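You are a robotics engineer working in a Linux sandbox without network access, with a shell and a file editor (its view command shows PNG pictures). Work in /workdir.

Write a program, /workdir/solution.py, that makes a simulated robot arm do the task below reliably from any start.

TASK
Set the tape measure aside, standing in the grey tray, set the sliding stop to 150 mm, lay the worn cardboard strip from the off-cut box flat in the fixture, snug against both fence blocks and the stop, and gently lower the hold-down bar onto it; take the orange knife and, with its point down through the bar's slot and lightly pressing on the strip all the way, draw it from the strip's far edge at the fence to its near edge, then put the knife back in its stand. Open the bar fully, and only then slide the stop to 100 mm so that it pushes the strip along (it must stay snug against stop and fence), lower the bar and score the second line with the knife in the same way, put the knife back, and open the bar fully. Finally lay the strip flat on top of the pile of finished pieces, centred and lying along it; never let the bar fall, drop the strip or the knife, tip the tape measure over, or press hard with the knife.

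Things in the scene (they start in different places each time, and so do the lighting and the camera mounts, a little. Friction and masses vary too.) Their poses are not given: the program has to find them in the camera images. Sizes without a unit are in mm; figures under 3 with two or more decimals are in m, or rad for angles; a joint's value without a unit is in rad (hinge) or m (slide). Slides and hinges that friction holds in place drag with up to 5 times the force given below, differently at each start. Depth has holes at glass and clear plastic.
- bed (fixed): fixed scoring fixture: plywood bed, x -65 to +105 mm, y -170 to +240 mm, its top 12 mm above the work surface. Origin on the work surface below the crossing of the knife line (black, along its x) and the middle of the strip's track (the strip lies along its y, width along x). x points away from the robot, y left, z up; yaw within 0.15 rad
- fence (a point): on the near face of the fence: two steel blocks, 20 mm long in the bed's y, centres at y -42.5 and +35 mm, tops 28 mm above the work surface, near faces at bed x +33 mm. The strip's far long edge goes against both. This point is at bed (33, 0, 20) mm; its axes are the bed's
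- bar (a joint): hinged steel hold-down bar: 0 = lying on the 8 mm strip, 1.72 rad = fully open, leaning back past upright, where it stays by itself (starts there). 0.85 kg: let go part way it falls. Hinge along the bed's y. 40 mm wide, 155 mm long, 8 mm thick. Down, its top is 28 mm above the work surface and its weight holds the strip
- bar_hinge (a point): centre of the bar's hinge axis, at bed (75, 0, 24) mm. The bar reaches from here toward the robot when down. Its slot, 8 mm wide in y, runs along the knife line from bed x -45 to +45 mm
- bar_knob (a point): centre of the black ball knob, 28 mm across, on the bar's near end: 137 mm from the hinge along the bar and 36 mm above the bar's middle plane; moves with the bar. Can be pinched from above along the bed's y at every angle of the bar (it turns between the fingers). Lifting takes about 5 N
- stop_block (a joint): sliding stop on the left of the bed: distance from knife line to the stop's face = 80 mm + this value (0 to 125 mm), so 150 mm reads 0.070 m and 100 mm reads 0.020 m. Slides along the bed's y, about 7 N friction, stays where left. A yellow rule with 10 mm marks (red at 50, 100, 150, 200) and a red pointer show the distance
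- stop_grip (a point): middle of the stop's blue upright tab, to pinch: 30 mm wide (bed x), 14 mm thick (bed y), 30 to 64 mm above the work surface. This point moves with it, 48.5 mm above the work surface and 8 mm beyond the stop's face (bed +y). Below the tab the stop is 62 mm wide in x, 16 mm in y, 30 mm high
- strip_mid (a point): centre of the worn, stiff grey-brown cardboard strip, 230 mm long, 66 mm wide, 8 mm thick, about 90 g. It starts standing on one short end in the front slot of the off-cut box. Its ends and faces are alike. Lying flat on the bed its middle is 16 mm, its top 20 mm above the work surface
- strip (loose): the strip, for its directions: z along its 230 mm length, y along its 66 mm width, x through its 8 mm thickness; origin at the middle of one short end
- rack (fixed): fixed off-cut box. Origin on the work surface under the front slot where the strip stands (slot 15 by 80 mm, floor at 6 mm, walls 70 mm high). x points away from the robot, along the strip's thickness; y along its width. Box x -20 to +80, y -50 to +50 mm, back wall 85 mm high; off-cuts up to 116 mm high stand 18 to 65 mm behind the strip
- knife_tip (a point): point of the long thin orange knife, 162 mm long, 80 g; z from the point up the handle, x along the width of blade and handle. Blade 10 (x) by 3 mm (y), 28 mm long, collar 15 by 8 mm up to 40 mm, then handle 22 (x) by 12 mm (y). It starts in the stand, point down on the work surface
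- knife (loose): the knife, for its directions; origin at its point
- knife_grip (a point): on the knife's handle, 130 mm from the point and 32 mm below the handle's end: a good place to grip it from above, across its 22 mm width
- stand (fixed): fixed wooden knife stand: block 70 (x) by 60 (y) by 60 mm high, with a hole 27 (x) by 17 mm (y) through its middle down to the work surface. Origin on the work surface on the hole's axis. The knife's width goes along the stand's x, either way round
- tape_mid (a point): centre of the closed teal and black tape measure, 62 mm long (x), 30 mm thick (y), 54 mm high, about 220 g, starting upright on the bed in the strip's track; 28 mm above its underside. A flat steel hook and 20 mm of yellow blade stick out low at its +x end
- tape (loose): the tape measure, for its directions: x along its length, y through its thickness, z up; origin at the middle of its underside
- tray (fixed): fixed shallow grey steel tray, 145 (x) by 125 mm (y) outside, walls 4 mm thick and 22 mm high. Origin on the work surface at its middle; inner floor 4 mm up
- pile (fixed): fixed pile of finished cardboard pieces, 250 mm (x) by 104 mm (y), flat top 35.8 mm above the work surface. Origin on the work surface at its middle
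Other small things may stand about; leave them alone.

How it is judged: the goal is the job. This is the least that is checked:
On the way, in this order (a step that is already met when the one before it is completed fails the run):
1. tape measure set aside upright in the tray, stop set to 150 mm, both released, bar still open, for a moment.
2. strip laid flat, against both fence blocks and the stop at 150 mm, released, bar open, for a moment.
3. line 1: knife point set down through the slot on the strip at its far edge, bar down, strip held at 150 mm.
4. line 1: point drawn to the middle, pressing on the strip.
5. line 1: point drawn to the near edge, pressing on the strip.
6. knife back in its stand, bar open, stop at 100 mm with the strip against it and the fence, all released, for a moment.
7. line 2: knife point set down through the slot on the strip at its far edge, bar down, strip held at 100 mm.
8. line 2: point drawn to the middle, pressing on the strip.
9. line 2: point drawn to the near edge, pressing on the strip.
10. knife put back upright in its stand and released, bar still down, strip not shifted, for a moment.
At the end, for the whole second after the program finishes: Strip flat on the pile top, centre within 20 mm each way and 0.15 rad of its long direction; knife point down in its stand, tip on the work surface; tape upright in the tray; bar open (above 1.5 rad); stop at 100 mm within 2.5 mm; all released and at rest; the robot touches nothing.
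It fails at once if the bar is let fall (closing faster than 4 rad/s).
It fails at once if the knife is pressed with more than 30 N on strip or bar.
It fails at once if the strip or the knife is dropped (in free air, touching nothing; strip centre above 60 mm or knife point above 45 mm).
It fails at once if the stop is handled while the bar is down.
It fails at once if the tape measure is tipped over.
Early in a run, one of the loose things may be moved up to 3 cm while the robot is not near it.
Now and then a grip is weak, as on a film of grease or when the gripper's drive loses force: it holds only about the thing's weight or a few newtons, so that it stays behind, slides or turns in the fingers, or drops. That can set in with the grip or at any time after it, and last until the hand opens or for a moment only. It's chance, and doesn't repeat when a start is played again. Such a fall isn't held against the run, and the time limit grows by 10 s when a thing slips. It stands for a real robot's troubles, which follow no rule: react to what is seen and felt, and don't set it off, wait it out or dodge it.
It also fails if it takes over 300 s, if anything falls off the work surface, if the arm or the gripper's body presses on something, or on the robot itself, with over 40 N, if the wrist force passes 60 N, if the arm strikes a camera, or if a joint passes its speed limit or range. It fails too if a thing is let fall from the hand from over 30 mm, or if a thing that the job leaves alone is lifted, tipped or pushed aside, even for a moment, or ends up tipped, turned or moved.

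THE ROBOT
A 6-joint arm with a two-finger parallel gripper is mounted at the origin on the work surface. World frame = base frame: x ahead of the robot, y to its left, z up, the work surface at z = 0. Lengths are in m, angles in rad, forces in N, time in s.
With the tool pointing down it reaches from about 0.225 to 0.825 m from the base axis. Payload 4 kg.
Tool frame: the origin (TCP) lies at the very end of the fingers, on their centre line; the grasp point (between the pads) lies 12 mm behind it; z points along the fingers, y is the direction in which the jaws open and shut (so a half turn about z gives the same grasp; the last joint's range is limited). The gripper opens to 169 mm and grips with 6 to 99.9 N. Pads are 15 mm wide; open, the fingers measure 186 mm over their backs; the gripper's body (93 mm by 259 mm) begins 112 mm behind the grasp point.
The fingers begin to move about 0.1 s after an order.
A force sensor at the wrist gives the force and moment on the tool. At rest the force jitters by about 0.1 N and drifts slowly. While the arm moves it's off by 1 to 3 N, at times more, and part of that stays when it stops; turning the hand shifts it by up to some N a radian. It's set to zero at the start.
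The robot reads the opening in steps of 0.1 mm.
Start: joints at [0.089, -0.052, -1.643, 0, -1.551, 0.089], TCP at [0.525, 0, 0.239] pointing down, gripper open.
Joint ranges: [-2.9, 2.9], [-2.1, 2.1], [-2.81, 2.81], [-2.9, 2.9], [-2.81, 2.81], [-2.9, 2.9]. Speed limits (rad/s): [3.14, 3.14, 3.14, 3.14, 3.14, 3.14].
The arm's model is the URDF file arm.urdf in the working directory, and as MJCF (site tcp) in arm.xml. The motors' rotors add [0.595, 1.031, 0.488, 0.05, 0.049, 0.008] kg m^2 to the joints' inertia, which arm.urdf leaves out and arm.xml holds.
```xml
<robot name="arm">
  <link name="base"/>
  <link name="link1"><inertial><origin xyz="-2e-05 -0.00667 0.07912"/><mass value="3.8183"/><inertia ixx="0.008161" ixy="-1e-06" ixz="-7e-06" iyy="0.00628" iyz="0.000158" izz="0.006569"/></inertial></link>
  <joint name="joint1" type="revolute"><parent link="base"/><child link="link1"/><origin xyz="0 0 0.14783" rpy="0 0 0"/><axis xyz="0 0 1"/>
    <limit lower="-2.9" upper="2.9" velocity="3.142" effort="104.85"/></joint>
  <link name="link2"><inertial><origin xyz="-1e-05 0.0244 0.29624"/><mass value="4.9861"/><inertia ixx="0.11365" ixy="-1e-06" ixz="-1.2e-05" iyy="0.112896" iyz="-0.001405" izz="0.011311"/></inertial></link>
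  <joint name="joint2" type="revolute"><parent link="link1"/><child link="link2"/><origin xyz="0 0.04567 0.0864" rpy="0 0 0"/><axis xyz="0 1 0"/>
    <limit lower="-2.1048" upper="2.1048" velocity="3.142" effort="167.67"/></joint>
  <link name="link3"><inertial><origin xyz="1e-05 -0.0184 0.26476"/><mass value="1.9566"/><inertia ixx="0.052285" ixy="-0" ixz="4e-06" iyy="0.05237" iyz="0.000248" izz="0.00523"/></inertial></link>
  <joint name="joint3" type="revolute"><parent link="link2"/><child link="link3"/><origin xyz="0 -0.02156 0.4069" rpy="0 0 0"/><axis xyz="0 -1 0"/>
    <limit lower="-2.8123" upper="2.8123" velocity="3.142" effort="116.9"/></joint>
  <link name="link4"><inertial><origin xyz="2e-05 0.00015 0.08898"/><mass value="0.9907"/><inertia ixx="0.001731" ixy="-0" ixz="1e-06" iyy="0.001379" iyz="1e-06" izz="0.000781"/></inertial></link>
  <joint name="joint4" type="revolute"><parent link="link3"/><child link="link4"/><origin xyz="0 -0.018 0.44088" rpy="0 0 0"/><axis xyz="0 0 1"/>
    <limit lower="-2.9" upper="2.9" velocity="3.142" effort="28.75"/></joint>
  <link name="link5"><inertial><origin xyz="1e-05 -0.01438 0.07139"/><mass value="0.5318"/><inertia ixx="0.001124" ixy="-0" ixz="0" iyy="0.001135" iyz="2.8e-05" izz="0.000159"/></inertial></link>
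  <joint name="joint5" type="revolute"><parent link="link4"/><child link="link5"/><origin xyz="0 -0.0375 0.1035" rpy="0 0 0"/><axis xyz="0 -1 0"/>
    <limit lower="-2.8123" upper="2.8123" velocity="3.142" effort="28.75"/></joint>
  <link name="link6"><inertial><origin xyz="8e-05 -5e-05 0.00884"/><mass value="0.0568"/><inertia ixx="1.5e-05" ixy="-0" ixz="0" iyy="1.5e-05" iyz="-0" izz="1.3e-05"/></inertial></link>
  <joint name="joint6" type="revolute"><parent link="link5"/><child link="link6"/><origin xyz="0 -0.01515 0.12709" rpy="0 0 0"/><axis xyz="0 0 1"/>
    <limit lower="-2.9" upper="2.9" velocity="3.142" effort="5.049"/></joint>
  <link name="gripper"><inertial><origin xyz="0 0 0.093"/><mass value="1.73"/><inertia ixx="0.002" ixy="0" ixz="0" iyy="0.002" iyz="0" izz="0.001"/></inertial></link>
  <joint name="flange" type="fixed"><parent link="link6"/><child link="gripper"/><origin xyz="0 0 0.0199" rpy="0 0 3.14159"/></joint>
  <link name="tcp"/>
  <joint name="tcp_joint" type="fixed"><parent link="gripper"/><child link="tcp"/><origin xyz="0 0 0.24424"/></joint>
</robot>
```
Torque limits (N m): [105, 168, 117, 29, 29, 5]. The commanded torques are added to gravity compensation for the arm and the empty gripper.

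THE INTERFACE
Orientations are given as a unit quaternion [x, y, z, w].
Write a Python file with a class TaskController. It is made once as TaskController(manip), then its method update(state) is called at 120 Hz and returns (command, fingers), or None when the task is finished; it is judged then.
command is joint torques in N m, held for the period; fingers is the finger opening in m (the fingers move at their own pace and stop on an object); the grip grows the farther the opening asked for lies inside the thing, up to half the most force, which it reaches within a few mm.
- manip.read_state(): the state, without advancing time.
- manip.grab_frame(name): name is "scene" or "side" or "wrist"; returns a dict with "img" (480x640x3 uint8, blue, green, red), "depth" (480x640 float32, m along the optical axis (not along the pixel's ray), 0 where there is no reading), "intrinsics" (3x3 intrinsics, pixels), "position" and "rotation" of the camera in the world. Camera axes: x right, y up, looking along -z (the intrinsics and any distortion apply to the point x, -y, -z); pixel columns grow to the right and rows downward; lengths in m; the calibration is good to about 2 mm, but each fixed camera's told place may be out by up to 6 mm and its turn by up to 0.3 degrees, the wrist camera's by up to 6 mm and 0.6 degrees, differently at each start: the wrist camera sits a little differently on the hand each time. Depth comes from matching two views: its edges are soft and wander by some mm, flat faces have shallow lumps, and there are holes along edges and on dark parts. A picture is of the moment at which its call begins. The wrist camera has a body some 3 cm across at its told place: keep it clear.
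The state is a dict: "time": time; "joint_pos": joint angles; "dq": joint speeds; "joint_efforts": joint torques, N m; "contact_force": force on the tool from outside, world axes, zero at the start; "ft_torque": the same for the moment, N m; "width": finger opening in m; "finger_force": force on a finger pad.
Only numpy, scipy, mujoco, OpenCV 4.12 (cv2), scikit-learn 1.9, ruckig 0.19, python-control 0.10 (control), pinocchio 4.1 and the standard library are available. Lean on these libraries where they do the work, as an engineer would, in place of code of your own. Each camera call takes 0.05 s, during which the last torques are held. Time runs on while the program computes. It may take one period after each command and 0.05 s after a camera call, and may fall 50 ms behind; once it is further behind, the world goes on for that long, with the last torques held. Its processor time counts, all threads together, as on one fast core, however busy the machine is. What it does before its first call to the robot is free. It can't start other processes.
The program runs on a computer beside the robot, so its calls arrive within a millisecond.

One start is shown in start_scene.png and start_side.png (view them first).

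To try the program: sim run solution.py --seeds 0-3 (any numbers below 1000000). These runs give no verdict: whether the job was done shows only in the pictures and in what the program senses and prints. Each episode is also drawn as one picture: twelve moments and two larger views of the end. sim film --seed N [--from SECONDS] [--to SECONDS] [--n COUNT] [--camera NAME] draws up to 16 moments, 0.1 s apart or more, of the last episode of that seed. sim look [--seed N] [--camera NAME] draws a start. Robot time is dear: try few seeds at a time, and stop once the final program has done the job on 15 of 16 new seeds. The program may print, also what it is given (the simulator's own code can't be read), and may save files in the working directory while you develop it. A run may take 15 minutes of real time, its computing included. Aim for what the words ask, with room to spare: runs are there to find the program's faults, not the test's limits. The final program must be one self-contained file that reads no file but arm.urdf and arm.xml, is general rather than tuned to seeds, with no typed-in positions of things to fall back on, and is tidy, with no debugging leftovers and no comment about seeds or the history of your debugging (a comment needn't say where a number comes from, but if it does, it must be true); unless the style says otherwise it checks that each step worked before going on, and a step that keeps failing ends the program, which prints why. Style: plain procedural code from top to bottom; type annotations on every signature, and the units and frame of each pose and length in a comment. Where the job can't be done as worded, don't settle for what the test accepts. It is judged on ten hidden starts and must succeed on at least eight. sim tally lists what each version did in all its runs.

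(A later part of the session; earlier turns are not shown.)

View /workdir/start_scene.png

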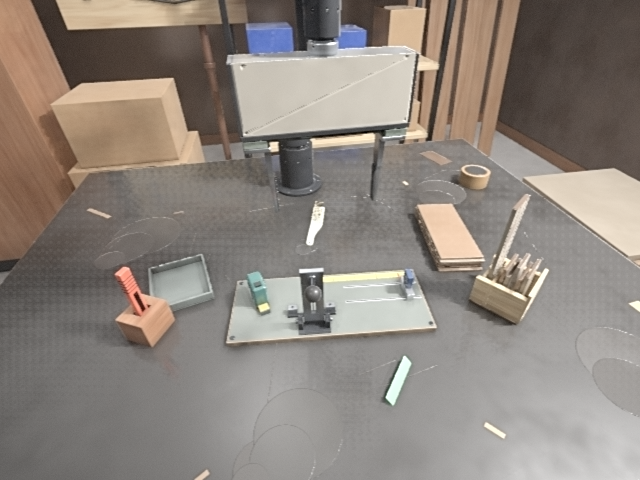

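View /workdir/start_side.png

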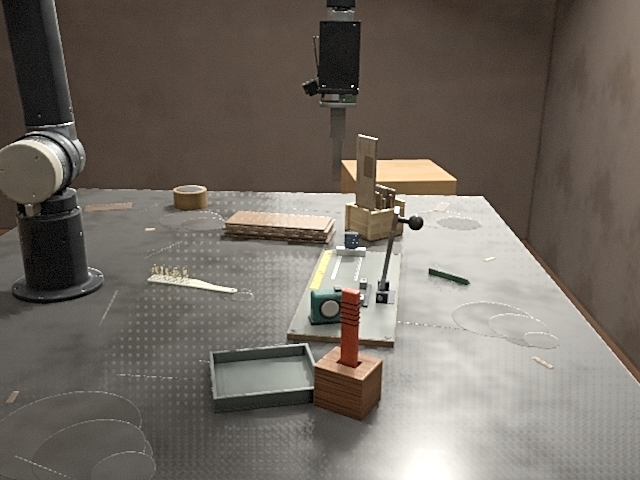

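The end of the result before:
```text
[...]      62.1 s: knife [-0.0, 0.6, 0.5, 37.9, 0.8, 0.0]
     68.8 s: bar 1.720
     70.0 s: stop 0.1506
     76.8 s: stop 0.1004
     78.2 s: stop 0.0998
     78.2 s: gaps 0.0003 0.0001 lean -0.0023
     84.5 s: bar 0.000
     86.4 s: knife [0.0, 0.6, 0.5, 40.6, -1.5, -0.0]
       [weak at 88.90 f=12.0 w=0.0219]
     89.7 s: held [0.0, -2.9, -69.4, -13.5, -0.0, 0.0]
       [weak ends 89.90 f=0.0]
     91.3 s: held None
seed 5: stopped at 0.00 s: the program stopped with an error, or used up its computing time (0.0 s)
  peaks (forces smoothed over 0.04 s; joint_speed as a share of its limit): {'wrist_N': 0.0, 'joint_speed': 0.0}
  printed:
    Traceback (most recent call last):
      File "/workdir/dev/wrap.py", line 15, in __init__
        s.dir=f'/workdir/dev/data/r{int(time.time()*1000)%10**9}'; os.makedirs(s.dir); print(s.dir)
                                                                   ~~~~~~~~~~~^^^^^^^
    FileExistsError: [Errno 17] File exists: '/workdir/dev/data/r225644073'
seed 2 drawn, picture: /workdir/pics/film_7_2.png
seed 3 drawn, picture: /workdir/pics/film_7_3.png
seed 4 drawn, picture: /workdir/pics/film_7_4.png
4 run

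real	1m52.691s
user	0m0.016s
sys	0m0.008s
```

```bash
cd /workdir; sed -i "s|r{int(time.time()\*1000)%10\*\*9}'|r{int(time.time())%10**5}_{os.urandom(2).hex()}'|" dev/wrap.py; python3 dev/plot.py 4035 87.5 92; cp pics/d.png pics/e.png; python3 dev/plot.py 4073 27.5 34; python3 dev/sheet.py 4035 86 93; sim film --seed 4 --from 88.6 --to 91 --n 16 --camera side
```

View /workdir/pics/e.png

View /workdir/pics/d.png

View /workdir/pics/a.png

View /workdir/pics/film_7_4.png

```text
picture: /workdir/pics/part_1_4.png
```

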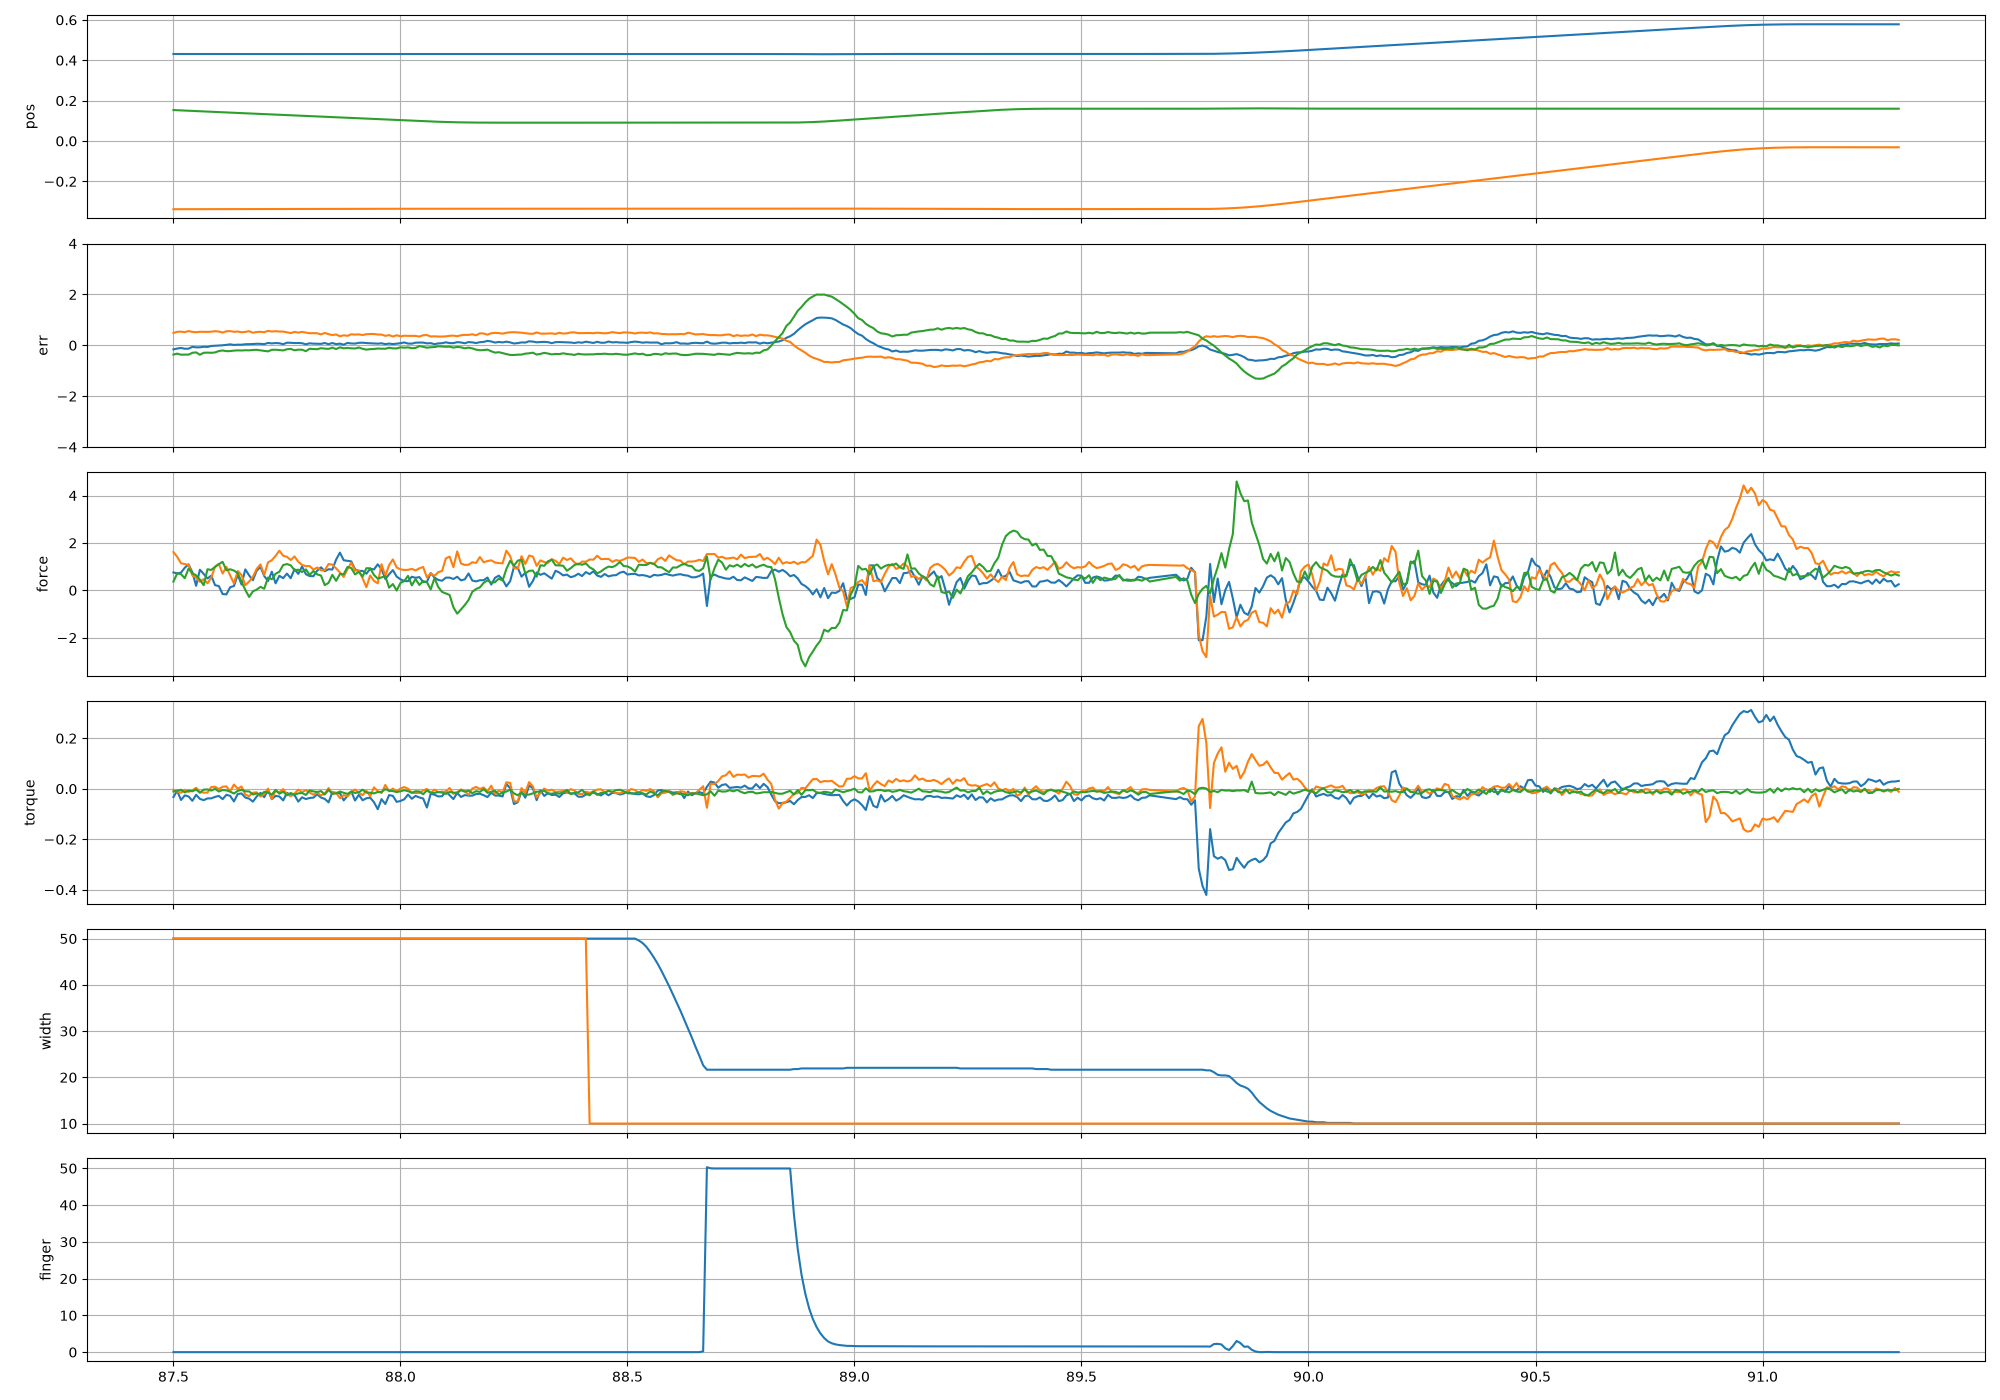

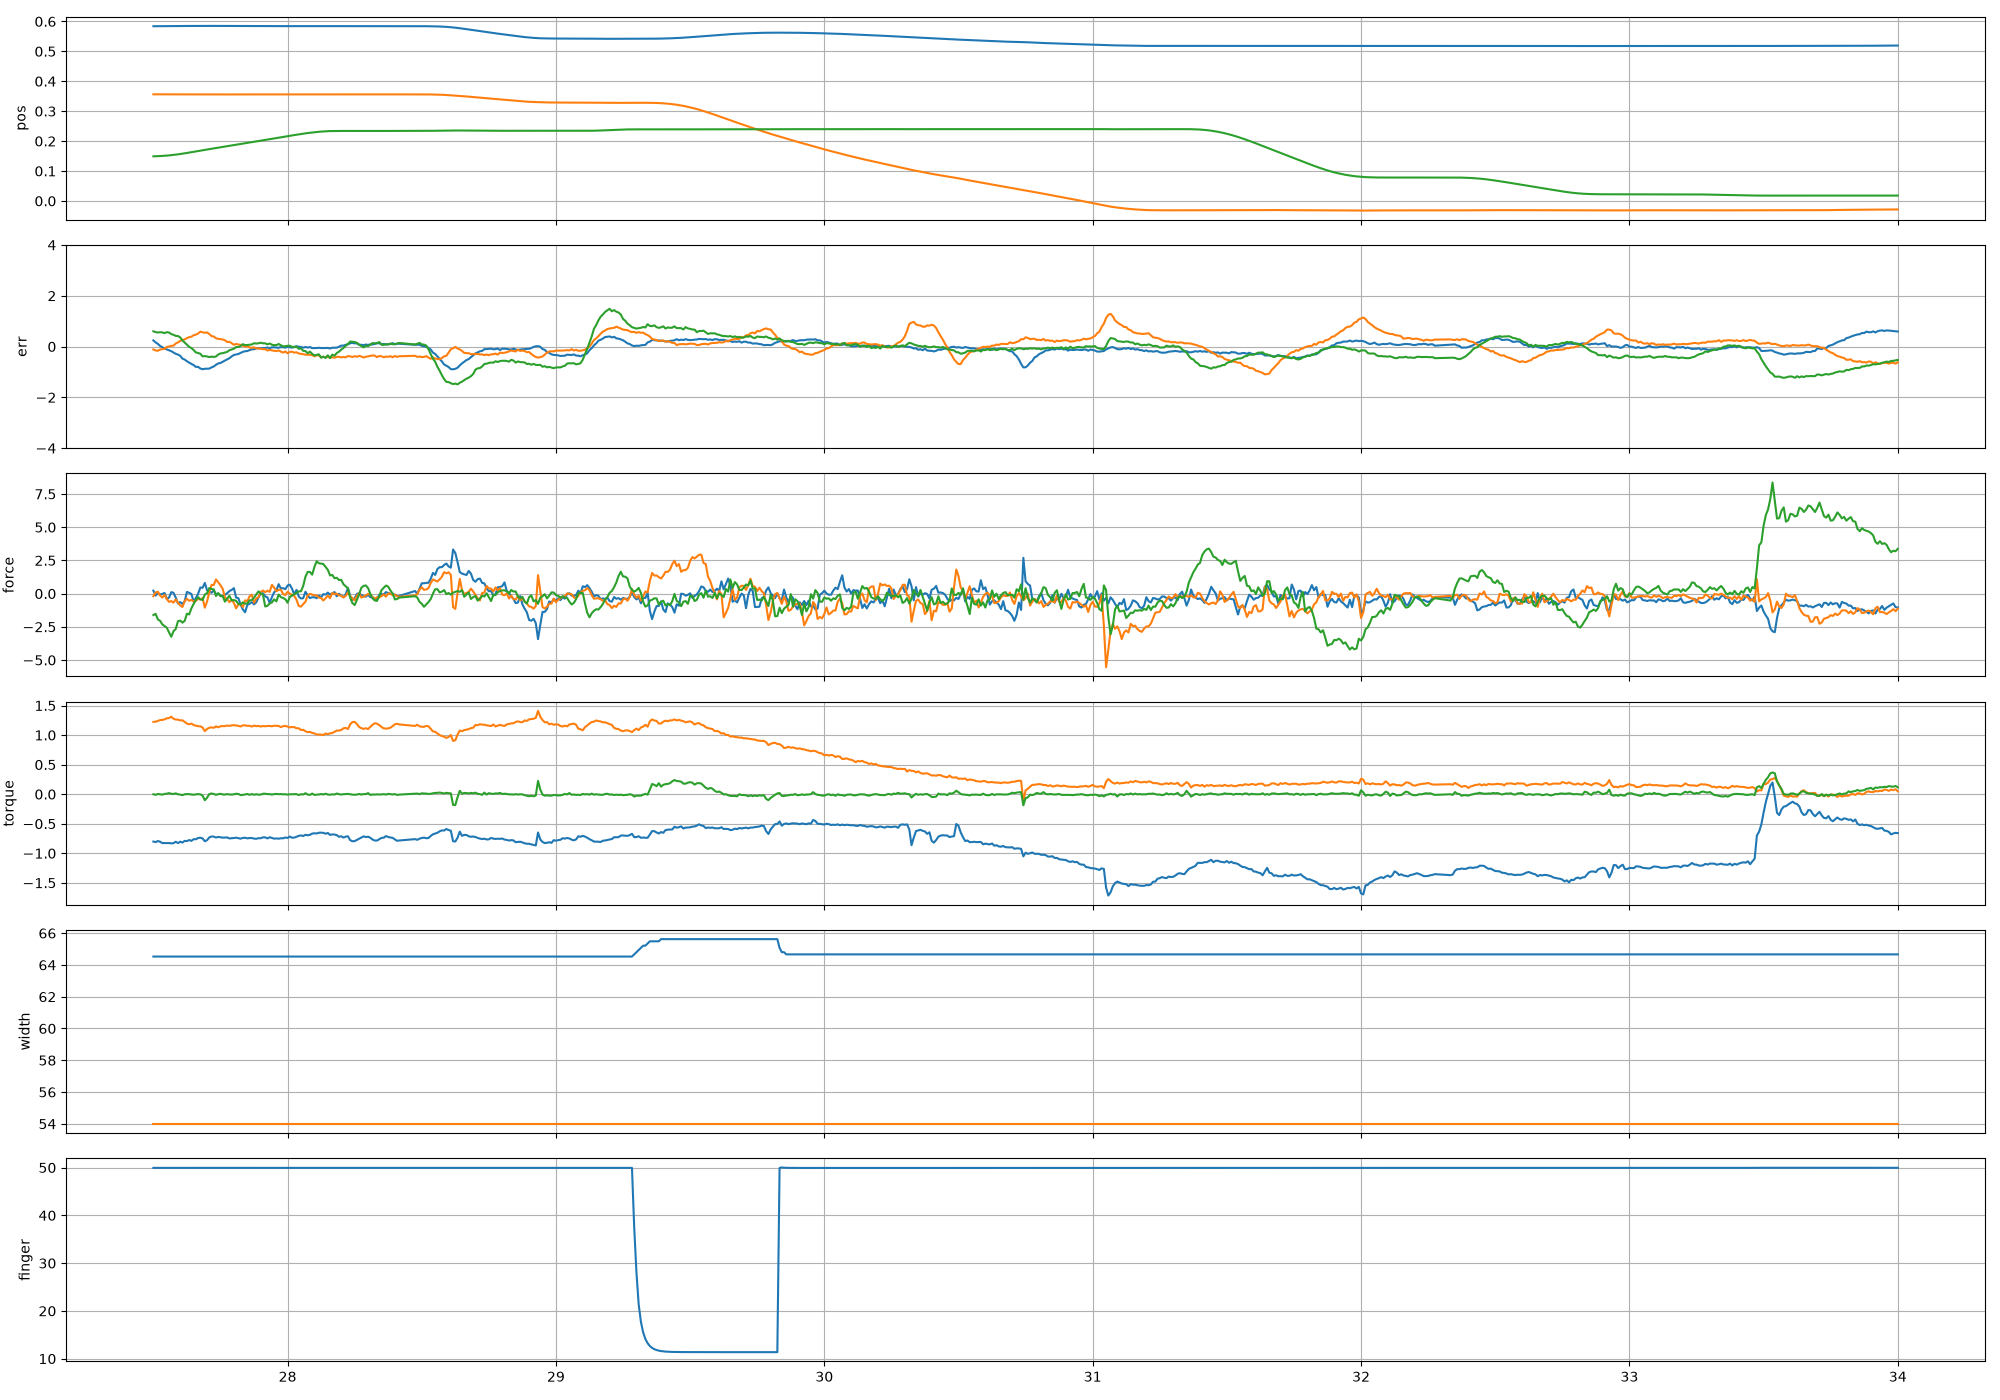

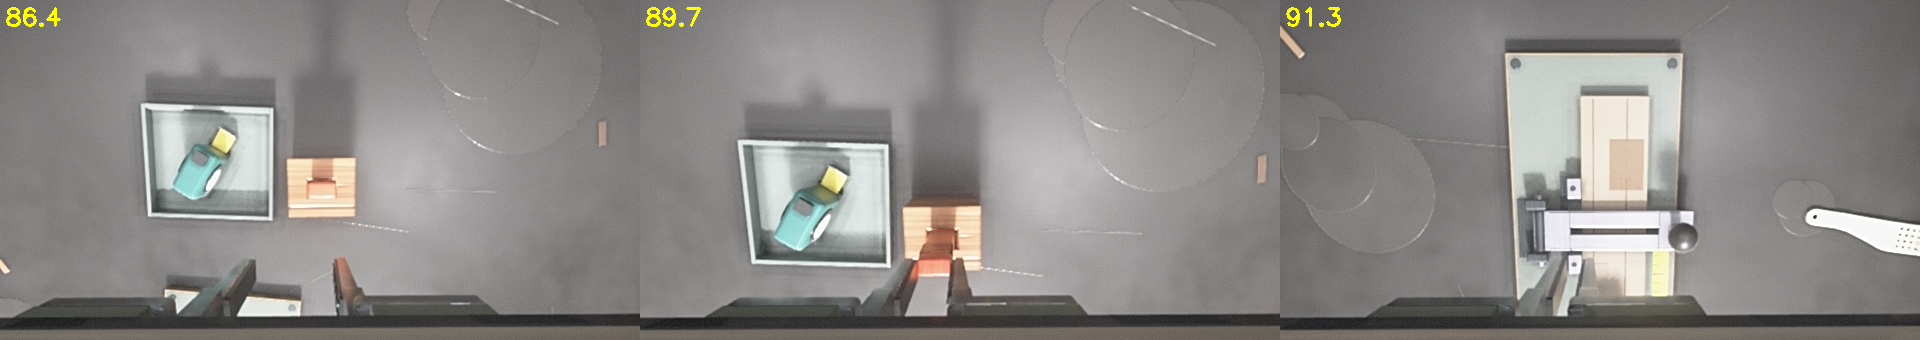

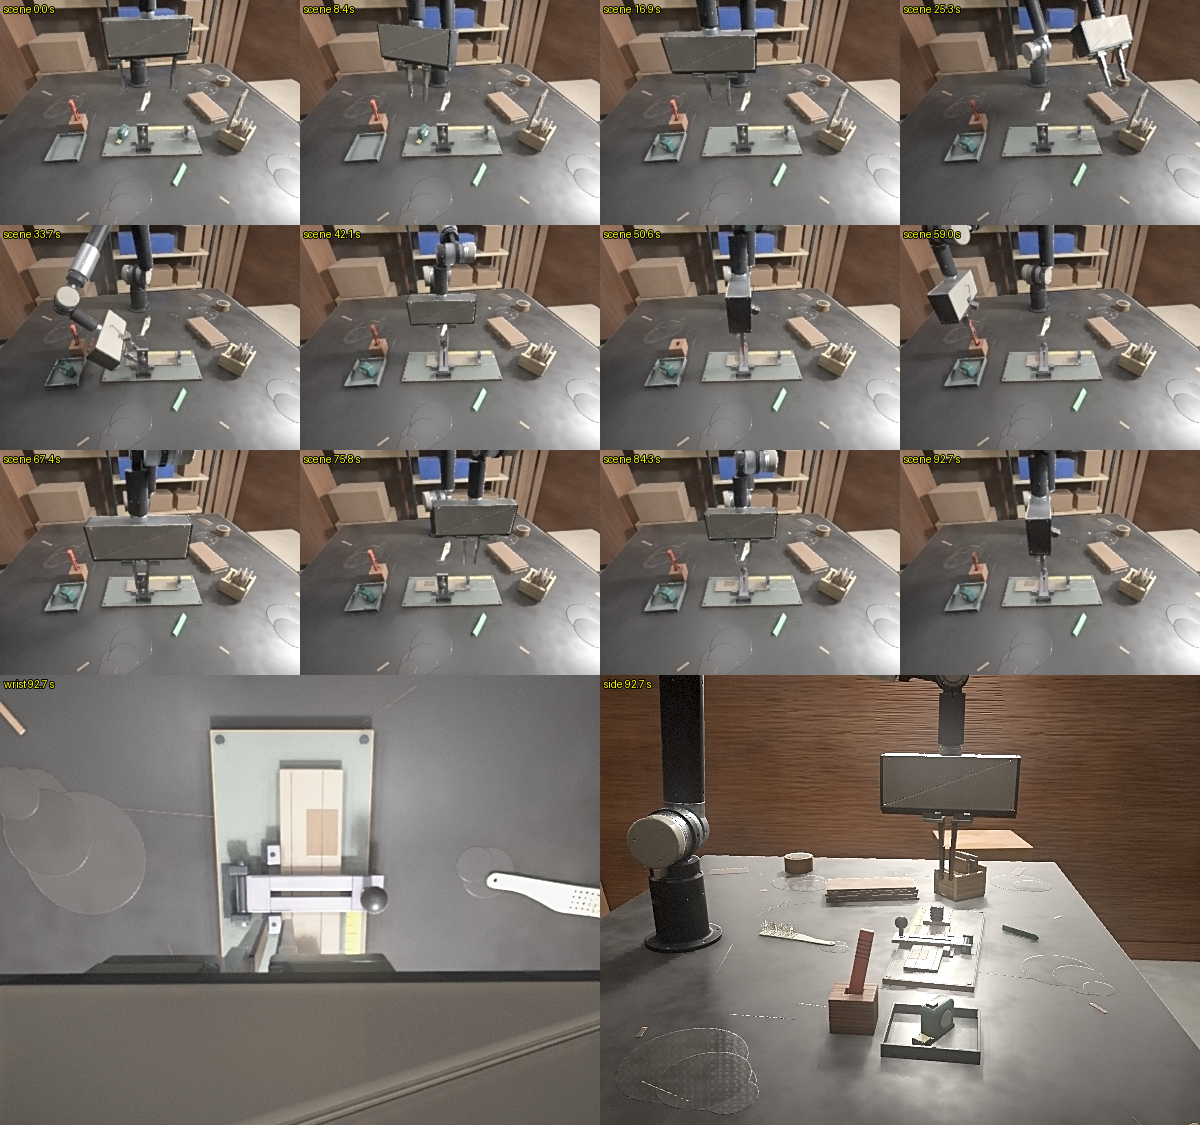

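```bash
cd /workdir; cat > dev/lib.py <<'EOF'
import sys,glob,pickle,time; sys.path.insert(0,'.')
from solution import *
import matplotlib; matplotlib.use('Agg'); import matplotlib.pyplot as plt
np.set_printoptions(suppress=True,precision=4,linewidth=160)
def frames(r): return sorted(glob.glob(glob.glob('dev/data/*'+r)[0]+'/f*.pkl'))
def load(r,t):
    f=pickle.load(open(min(frames(r),key=lambda n:abs(float(n[-10:-4])-t)),'rb'));return develop(f,f['mount']),forward(f['q']),f
def br(p): return None if p is None else np.round(np.r_[p[:3,3],Rotation.from_matrix(p[:3,:3]).as_rotvec()]*1e3,1).tolist()
def run(g):
    try:
        while True: next(g)
    except StopIteration as e: return e.value
EOF
cat > dev/t2.py <<'EOF'
from lib import *
C=[('4035',48.8),('4035',50.4),('4035',57.7),('4035',89.7),('4069',49.9),('6859',50.4),('4073',116.7),('4069',115.7),('4073',32.3),('4035',32.2)]
fig,ax=plt.subplots(2,len(C),figsize=(22,14),height_ratios=[3,1])
for i,(r,t) in enumerate(C):
    v,tcp,f=load(r,t);L=transform(inverse(tcp),v.points)*1e3;k=i<6
    m=(abs(L[...,1])<(7 if k else 28))&(abs(L[...,0])<(25 if k else 130))&(abs(L[...,2])<130)
    ax[0,i].scatter(L[m][:,0],-L[m][:,2],c=f['img'][m][:,::-1]/255,s=4);ax[0,i].grid();ax[1,i].imshow(f['img'][(200 if k else 0):345,(230 if k else 130):(350 if k else 470),::-1])
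plt.tight_layout();plt.savefig('pics/d.png')
EOF
python3 dev/t2.py; python3 dev/plot.py 4035 10 15; cp pics/d.png pics/e.png; python3 dev/t2.py
```

View /workdir/pics/d.png

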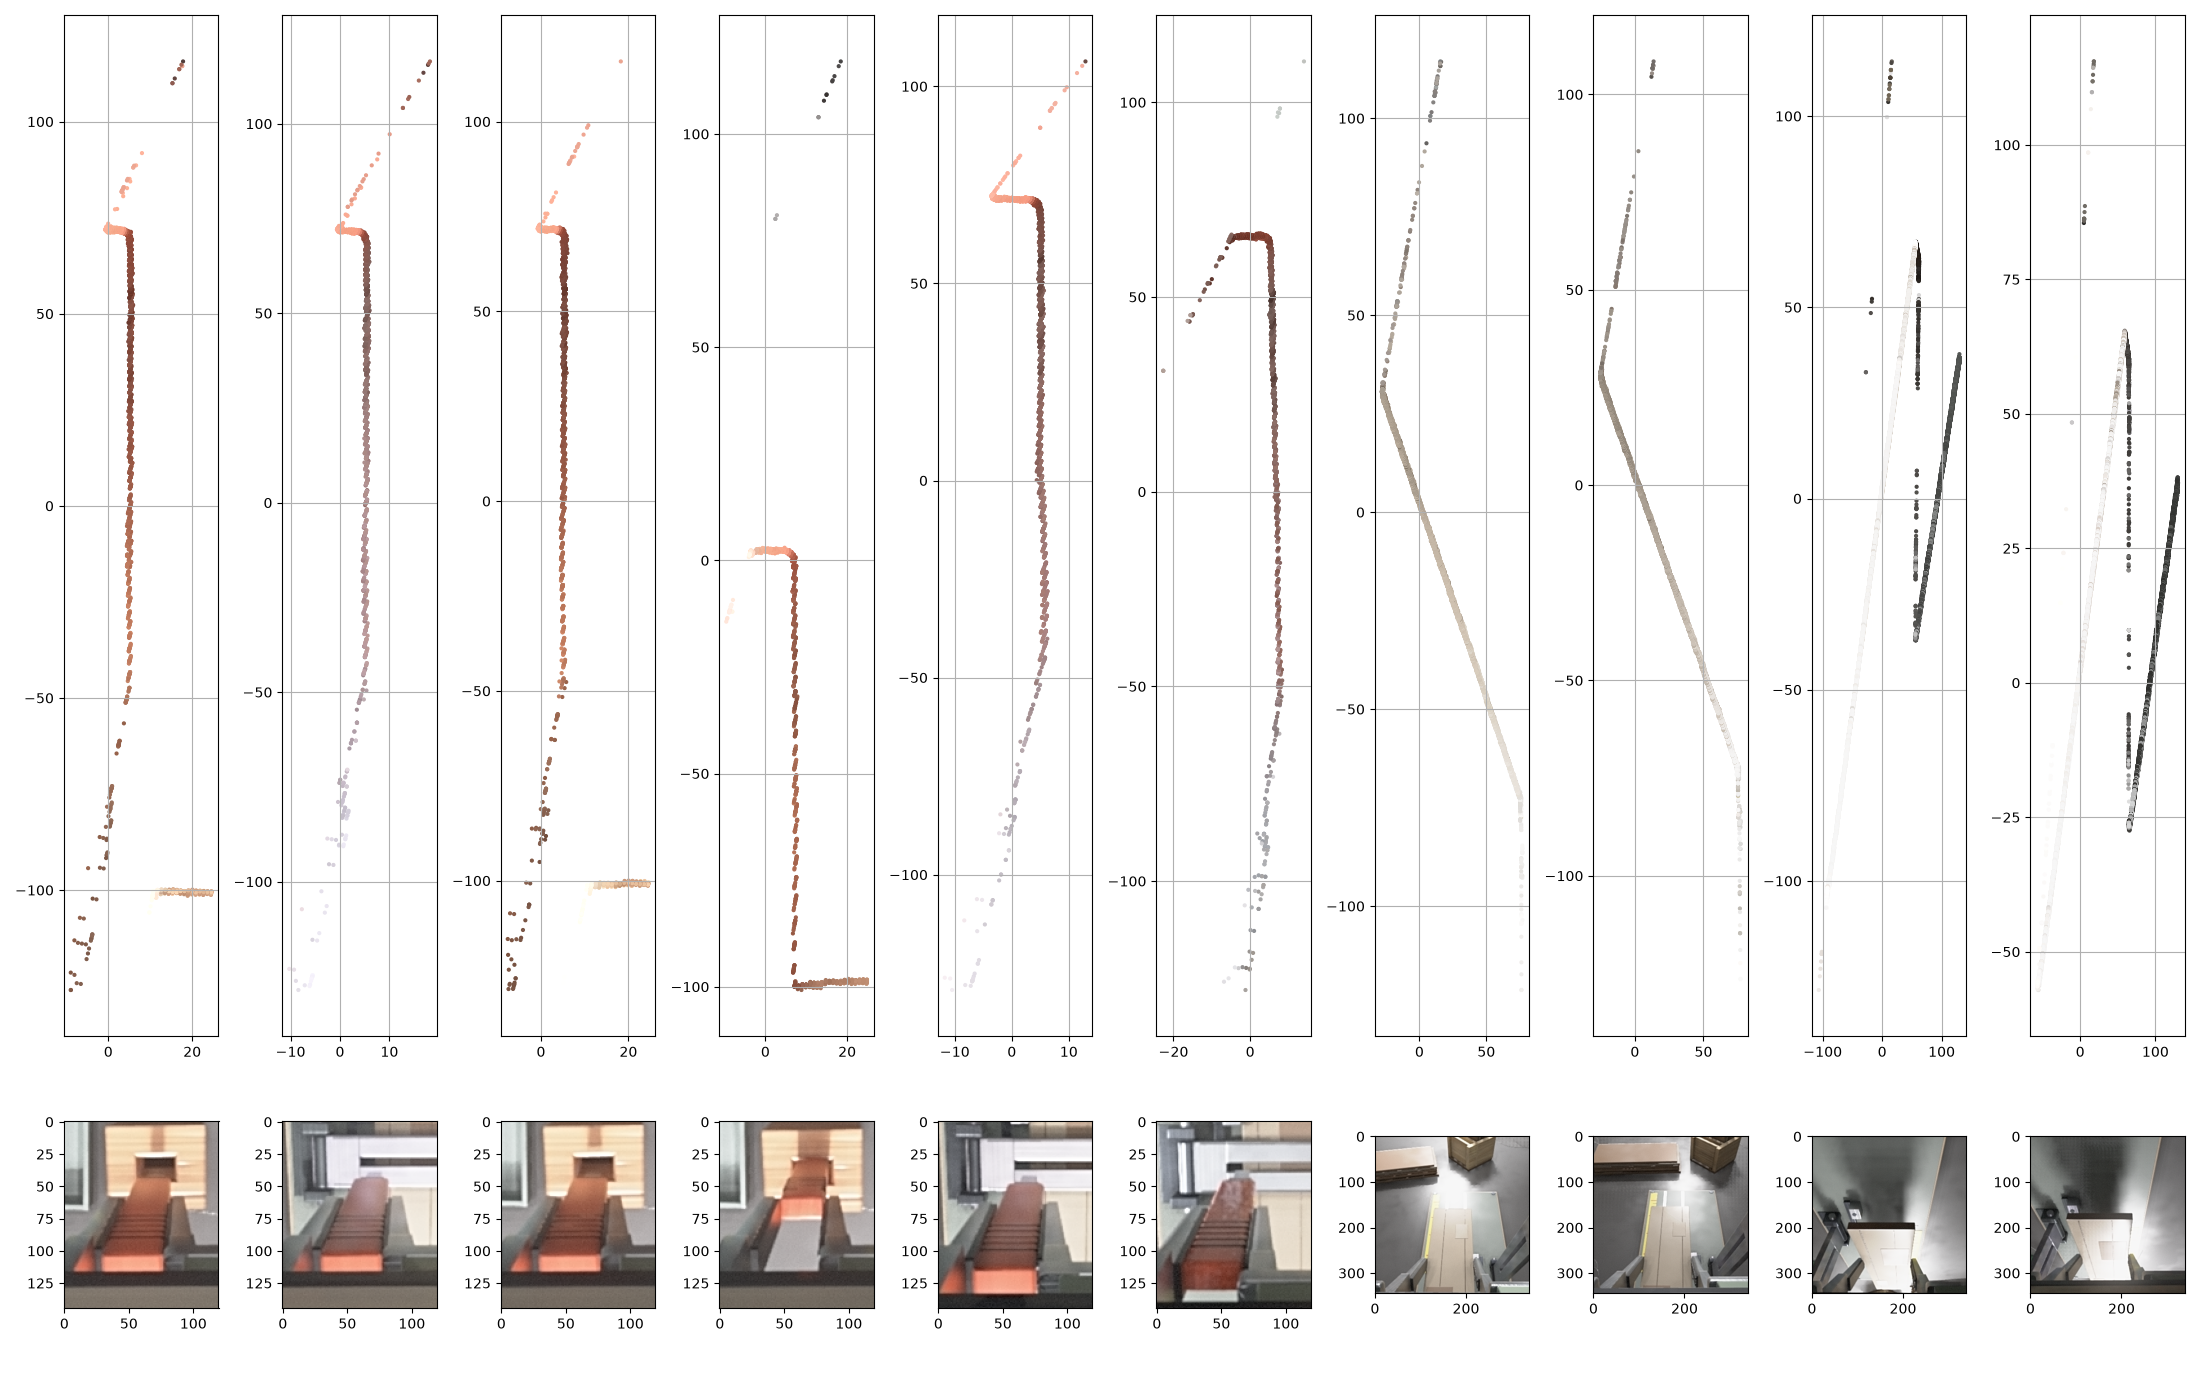

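```bash
cd /workdir; python3 - <<'EOF'
s=open('solution.py').read()
def cut(s,a,b,new):
    i=s.index(a); j=s.index(b,i) if b else len(s); return s[:i]+new+s[j:]
def rep(s,a,b):
    assert s.count(a)==1,(a,s.count(a)); return s.replace(a,b)

s=rep(s,"type Box = tuple[Array, Array]  # lowest and highest corner, m\n","type Test = Callable[[], bool]\ntype Box = tuple[Array, Array]  # lowest and highest corner, m\n")
s=s.replace("Callable[[], bool] | None","Test | None").replace("-> Callable[[], bool]:","-> Test:")
s=rep(s,"RACK_CRUISE_HEIGHT = 0.275  # m, TCP height that also clears the standing strip\n","FIRM_GRIP = 42.0  # N on a pad; a sound grip gives 50\n")
s=rep(s,"FENCE_X = 0.033  # bed frame\n","FENCE_X, FENCE_BLOCKS_Y = 0.033, (-0.0425, 0.035)  # bed frame\n")
s=rep(s,"ATTEMPTS = 4  # tries of a step before the program gives up\nSCORING_FORCE = 6.0  # N\n",
"""ATTEMPTS = 5  # tries of a step before the program gives up
SCORING_FORCE = 6.0  # N
EDGE_MARGIN = 0.002  # m, how far inside the strip's edges the knife's point starts and ends
KNIFE_GRIP = 0.092  # m, from the knife's point to the TCP
STRIP_OPENING = 0.074  # m, narrow enough for the far finger to fit behind the strip at the fence
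""")
s=cut(s,"@dataclass\nclass Scene","# ---------------------------------------------------------------- geometry",'''@dataclass
class Scene:
    """What is known of the things. Poses have their origins on the work surface, as the task gives them."""
    bed: Pose
    tray: Pose
    stand: Pose
    pile: Pose
    tall: Array  # points on things high enough to meet the gripper's body, m, world
    fixture: Array  # points on the empty fixture and round it, m, world
    strip_spot: Array  # where the strip was last seen or held, m, world
    strip_in_rack: bool = True


@dataclass
class Load:
    """A thing carried upright. Its frame has z up and its origin at its lowest point."""
    width: float  # between the fingers, m
    grasp: Pose  # the tool in the thing's frame, as last seen
    see: Callable[[View, Pose, Pose], Pose | None]  # (wrist view, tool pose, last grasp) -> grasp
    level: Callable[[Array], float]  # height (m) to carry it at over a point (m, world)


''')
s=cut(s,"def box_distance","# ---------------------------------------------------------------- kinematics",'''def between(start: Pose, end: Pose, count: int) -> list[Pose]:
    """Evenly spaced poses on the straight way from start to end."""
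    turn = Rotation.from_matrix(end[:3, :3] @ start[:3, :3].T).as_rotvec()
    return [rigid(cv2.Rodrigues(turn * part)[0] @ start[:3, :3], (1 - part) * start[:3, 3] + part * end[:3, 3])
            for part in np.linspace(0, 1, count)]


def box_distance(points: Array, box: Box) -> float:
    """Distance (m) from a box to the nearest of some points in the same frame; zero if one is inside."""
    offsets = points - np.clip(points, *box)
    return float(np.sqrt(np.einsum("ij,ij->i", offsets, offsets).min(initial=1.0)))


''')
s=cut(s,"def clearance","# ---------------------------------------------------------------- motion",'''def room(pose: Pose, opening: float, obstacles: Array) -> tuple[float, float]:
    """Distances (m) to the nearest obstacle point from the hand's bulk and from its fingers, at a tool pose."""
    local = transform(inverse(pose), obstacles)
    bulk = min(box_distance(local, box) for box in HAND_BOXES)
    local[:, 1] = np.abs(local[:, 1]) - opening / 2
    return bulk, min(box_distance(local, box) for box in FINGER_BOXES)


def ranked[Option](options: list[tuple[Option, float, list[Pose]]], opening: float,
                   obstacles: Array) -> Iterator[Option]:
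    """The options that the arm can reach with room to spare, best first.

    Each comes with a cost, worth that much (m) room round the hand, and the tool poses it needs.
    """
    scored = []
    for option, cost, poses in options:
        bulk, fingers = np.min([room(pose, opening, obstacles) for pose in poses], axis=0)
        if bulk > 0.005 and fingers > 0.001:
            scored.append((cost - min(bulk, 0.025) - 4 * min(fingers, 0.004), option, poses))
    for _, option, poses in sorted(scored, key=lambda entry: entry[0]):
        if all(solve(pose) is not None for pose in poses):
            yield option


def first[Option](options: Iterator[Option], purpose: str) -> Option:
    for option in options:
        return option
    raise JobError(f"there is no room within the arm's reach to {purpose}")


''')
s=rep(s,"from collections.abc import Callable, Generator\n","from collections.abc import Callable, Generator, Iterator\n")
s=rep(s,"from dataclasses import dataclass, field\n","from dataclasses import dataclass, field\nfrom itertools import chain, product\n")
s=rep(s,"""np.array([0.050, 0.050, -0.245])),
]
""","""np.array([0.050, 0.050, -0.245])),
]
FINGER_BOXES = [  # tool frame with y from the pad's face: pad (less the tip, which skims the surface), shank
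    (np.array([-0.0075, 0.0, -0.072]), np.array([0.0075, 0.0085, -0.007])),
    (np.array([-0.012, 0.002, -0.124]), np.array([0.012, 0.014, -0.072])),
]
""")
s=cut(s,"    start = forward(robot.target)\n    turn = Rotation","def travel",'''    start = forward(robot.target)
    turn = Rotation.from_matrix(goal[:3, :3] @ start[:3, :3].T).magnitude()
    count = 4 + int(np.linalg.norm(goal[:3, 3] - start[:3, 3]) / 0.03 + turn / 0.15)
    return (yield from follow(robot, between(start, goal, count), speed, halt))


''')
s=rep(s,"def follow(",'''def weakened(robot: Robot) -> Test:
    """A test for a firm grip having lost its force, or the thing having left the fingers."""
    width, was_firm = robot.state["width"], firm(robot)
    return lambda: abs(robot.state["width"] - width) > 0.003 or (was_firm and not firm(robot))


def firm(robot: Robot) -> bool:
    return robot.state["finger_force"] > FIRM_GRIP


def holding(robot: Robot, width: float) -> bool:
    """Whether the fingers are closed on something about width (m) across."""
    return abs(robot.state["width"] - width) < 0.004 and robot.opening < width


def either(one: Test, other: Test) -> Test:
    return lambda: one() or other()


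def follow(''')
s=cut(s,"def drag(","# ---------------------------------------------------------------- seeing",'''def drag(robot: Robot, goal: Array, speed: float, press: float = 0.0, zero: float = 0.0) -> Steps[Array | None]:
    """Draw the TCP level to goal (m, world) against friction, without overshoot.

    With press (N) the height yields so that the vertical force stays that far above the sensor's
    reading zero (N). Returns that force (N) for each period, or None if the goal was not reached.
    """
    start, slipped = forward(robot.target), weakened(robot)
    direction = unit(np.r_[goal[:2] - start[:2, 3], 0.0])
    length = (goal - start[:3, 3]) @ direction
    along, rise, pull, left, loads = 0.0, 0.0, 0.0, length, []
    for tick in range(round((length / speed + 4.0) / PERIOD)):
        left = (goal - tool(robot)[:3, 3]) @ direction
        loads.append(wrist_force(robot)[2] - zero)
        if left < 0.0002 or abs(rise) > 0.004 or slipped():
            break
        if press:
            rise += np.clip(0.0015 * (loads[-1] - press), -0.01, 0.01) * PERIOD
        lag = along - (length - left)
        pace = min(speed, 3 * speed * tick * PERIOD, 0.003 + 4 * (length - along), 5 * max(0.0, 0.006 - lag))
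        along = min(along + pace * PERIOD, length + 0.0003)
        pull = np.clip(pull + 9000 * lag * PERIOD, -5.0, 45.0)
        previous = robot.target
        robot.target = solve_near(rigid(start[:3, :3], start[:3, 3] + along * direction + [0, 0, rise]), previous)
        torques, opening = servo(robot, (robot.target - previous) / PERIOD)
        yield torques + jacobian(robot.target)[:3].T @ (pull * direction), opening
    yield from relax(robot)
    return np.array(loads) if left < 0.001 else None


def close(robot: Robot, width: float) -> Steps[None]:
    """Close the fingers with full force on something width (m) across and wait until they stand."""
    robot.opening = max(0.0, width - 0.012)
    widths = deque(maxlen=12)
    for tick in range(round(1.5 / PERIOD)):
        yield servo(robot)
        widths.append(robot.state["width"])
        if tick * PERIOD > 0.3 and np.ptp(widths) < 0.00025:
            break


def regrip(robot: Robot, width: float) -> Steps[None]:
    """Take a fresh grip on a thing that rests on something, too quickly for it to topple."""
    report(robot, "the grip is weak: gripping afresh")
    robot.opening = width + 0.008
    yield from wait(robot, 0.09)
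    yield from close(robot, width)


def grip(robot: Robot, width: float) -> Steps[bool]:
    """Close the fingers; True if they stop firmly on something about width (m) across."""
    yield from close(robot, width)
    if holding(robot, width) and not firm(robot):
        yield from regrip(robot, width)
    return holding(robot, width) and firm(robot)


def release(robot: Robot, opening: float) -> Steps[None]:
    """Open the fingers to opening (m)."""
    robot.opening = opening
    for _ in range(round(1.2 / PERIOD)):
        yield servo(robot)
        if abs(robot.state["width"] - opening) < 0.001:
            break


def pick_up(robot: Robot, at_thing: Pose, width: float, lifted: Pose) -> Steps[bool]:
    """Reach the tool pose at_thing, grip and move to lifted. If the grip gives way, put the thing back."""
    opening = robot.opening
    if not (yield from reach(robot, at_thing)):
        return False
    if (yield from grip(robot, width)):
        if (yield from move(robot, lifted, CAREFUL, weakened(robot))):
            return True
        report(robot, "the grip gave way while lifting: putting the thing back")
        if holding(robot, width):
            yield from move(robot, at_thing, 0.06, pressed(robot, 6.0))
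            yield from relax(robot)
    yield from release(robot, opening)
    yield from move(robot, forward(robot.target) @ at(z=-0.04), CAREFUL)
    return False


''')
s=rep(s,"def tool(robot",'''def report(robot: Robot, text: str) -> None:
    print(f"{robot.state['time']:5.1f} s: {text}")


def tool(robot''')
s=rep(s,"def bounding_rectangle",'''def surface_points(view: View, below: float = 0.185) -> Array:
    """A sparse copy of the sound points in a view that lie lower than below (m), and so are not on the hand."""
    return thinned(view.points[view.smooth & (view.points[..., 2] < below) & within_reach(view.points)], 0.003)


def near(points: Array, spot: Array, radius: float) -> Array:
    """Mask of the points within radius (m) of the vertical through spot."""
    return np.hypot(points[..., 0] - spot[0], points[..., 1] - spot[1]) < radius


def bounding_rectangle''')
s=s.replace("""        near = np.abs(points[:, 2] - design @ plane) < band
        plane = np.linalg.lstsq(design[near], points[near, 2], rcond=None)[0]""","""        flat = np.abs(points[:, 2] - design @ plane) < band
        plane = np.linalg.lstsq(design[flat], points[flat, 2], rcond=None)[0]""")
s=s.replace("(x, y), (first, second), degrees","(x, y), sides, degrees").replace("if second > first else","if sides[1] > sides[0] else").replace("np.array([max(first, second), min(first, second)])","np.array([max(sides), min(sides)])")
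s=s.replace("""    close = np.abs(sample @""","""    fits = np.abs(sample @""").replace("sample[close[:, np.argmax(close.sum(axis=0)","sample[fits[:, np.argmax(fits.sum(axis=0)").replace("first, _, normal = np","major, _, normal = np").replace("np.c_[first, np.cross(normal, first), normal]","np.c_[major, np.cross(normal, major), normal]")
s=cut(s,"def see_tape",None,open('/dev/stdin').read() if False else "@@TAIL@@")
open('dev/head.txt','w').write(s)
EOF
cat > dev/tail.txt <<'EOF'
def see_tape(view: View) -> Pose | None:
    """Pose of the tape measure, which must be upright; its x may be either way round."""
    teal = biggest_patch(coloured(view, (78, 98), 38) & view.smooth & (view.points[..., 2] < 0.1))
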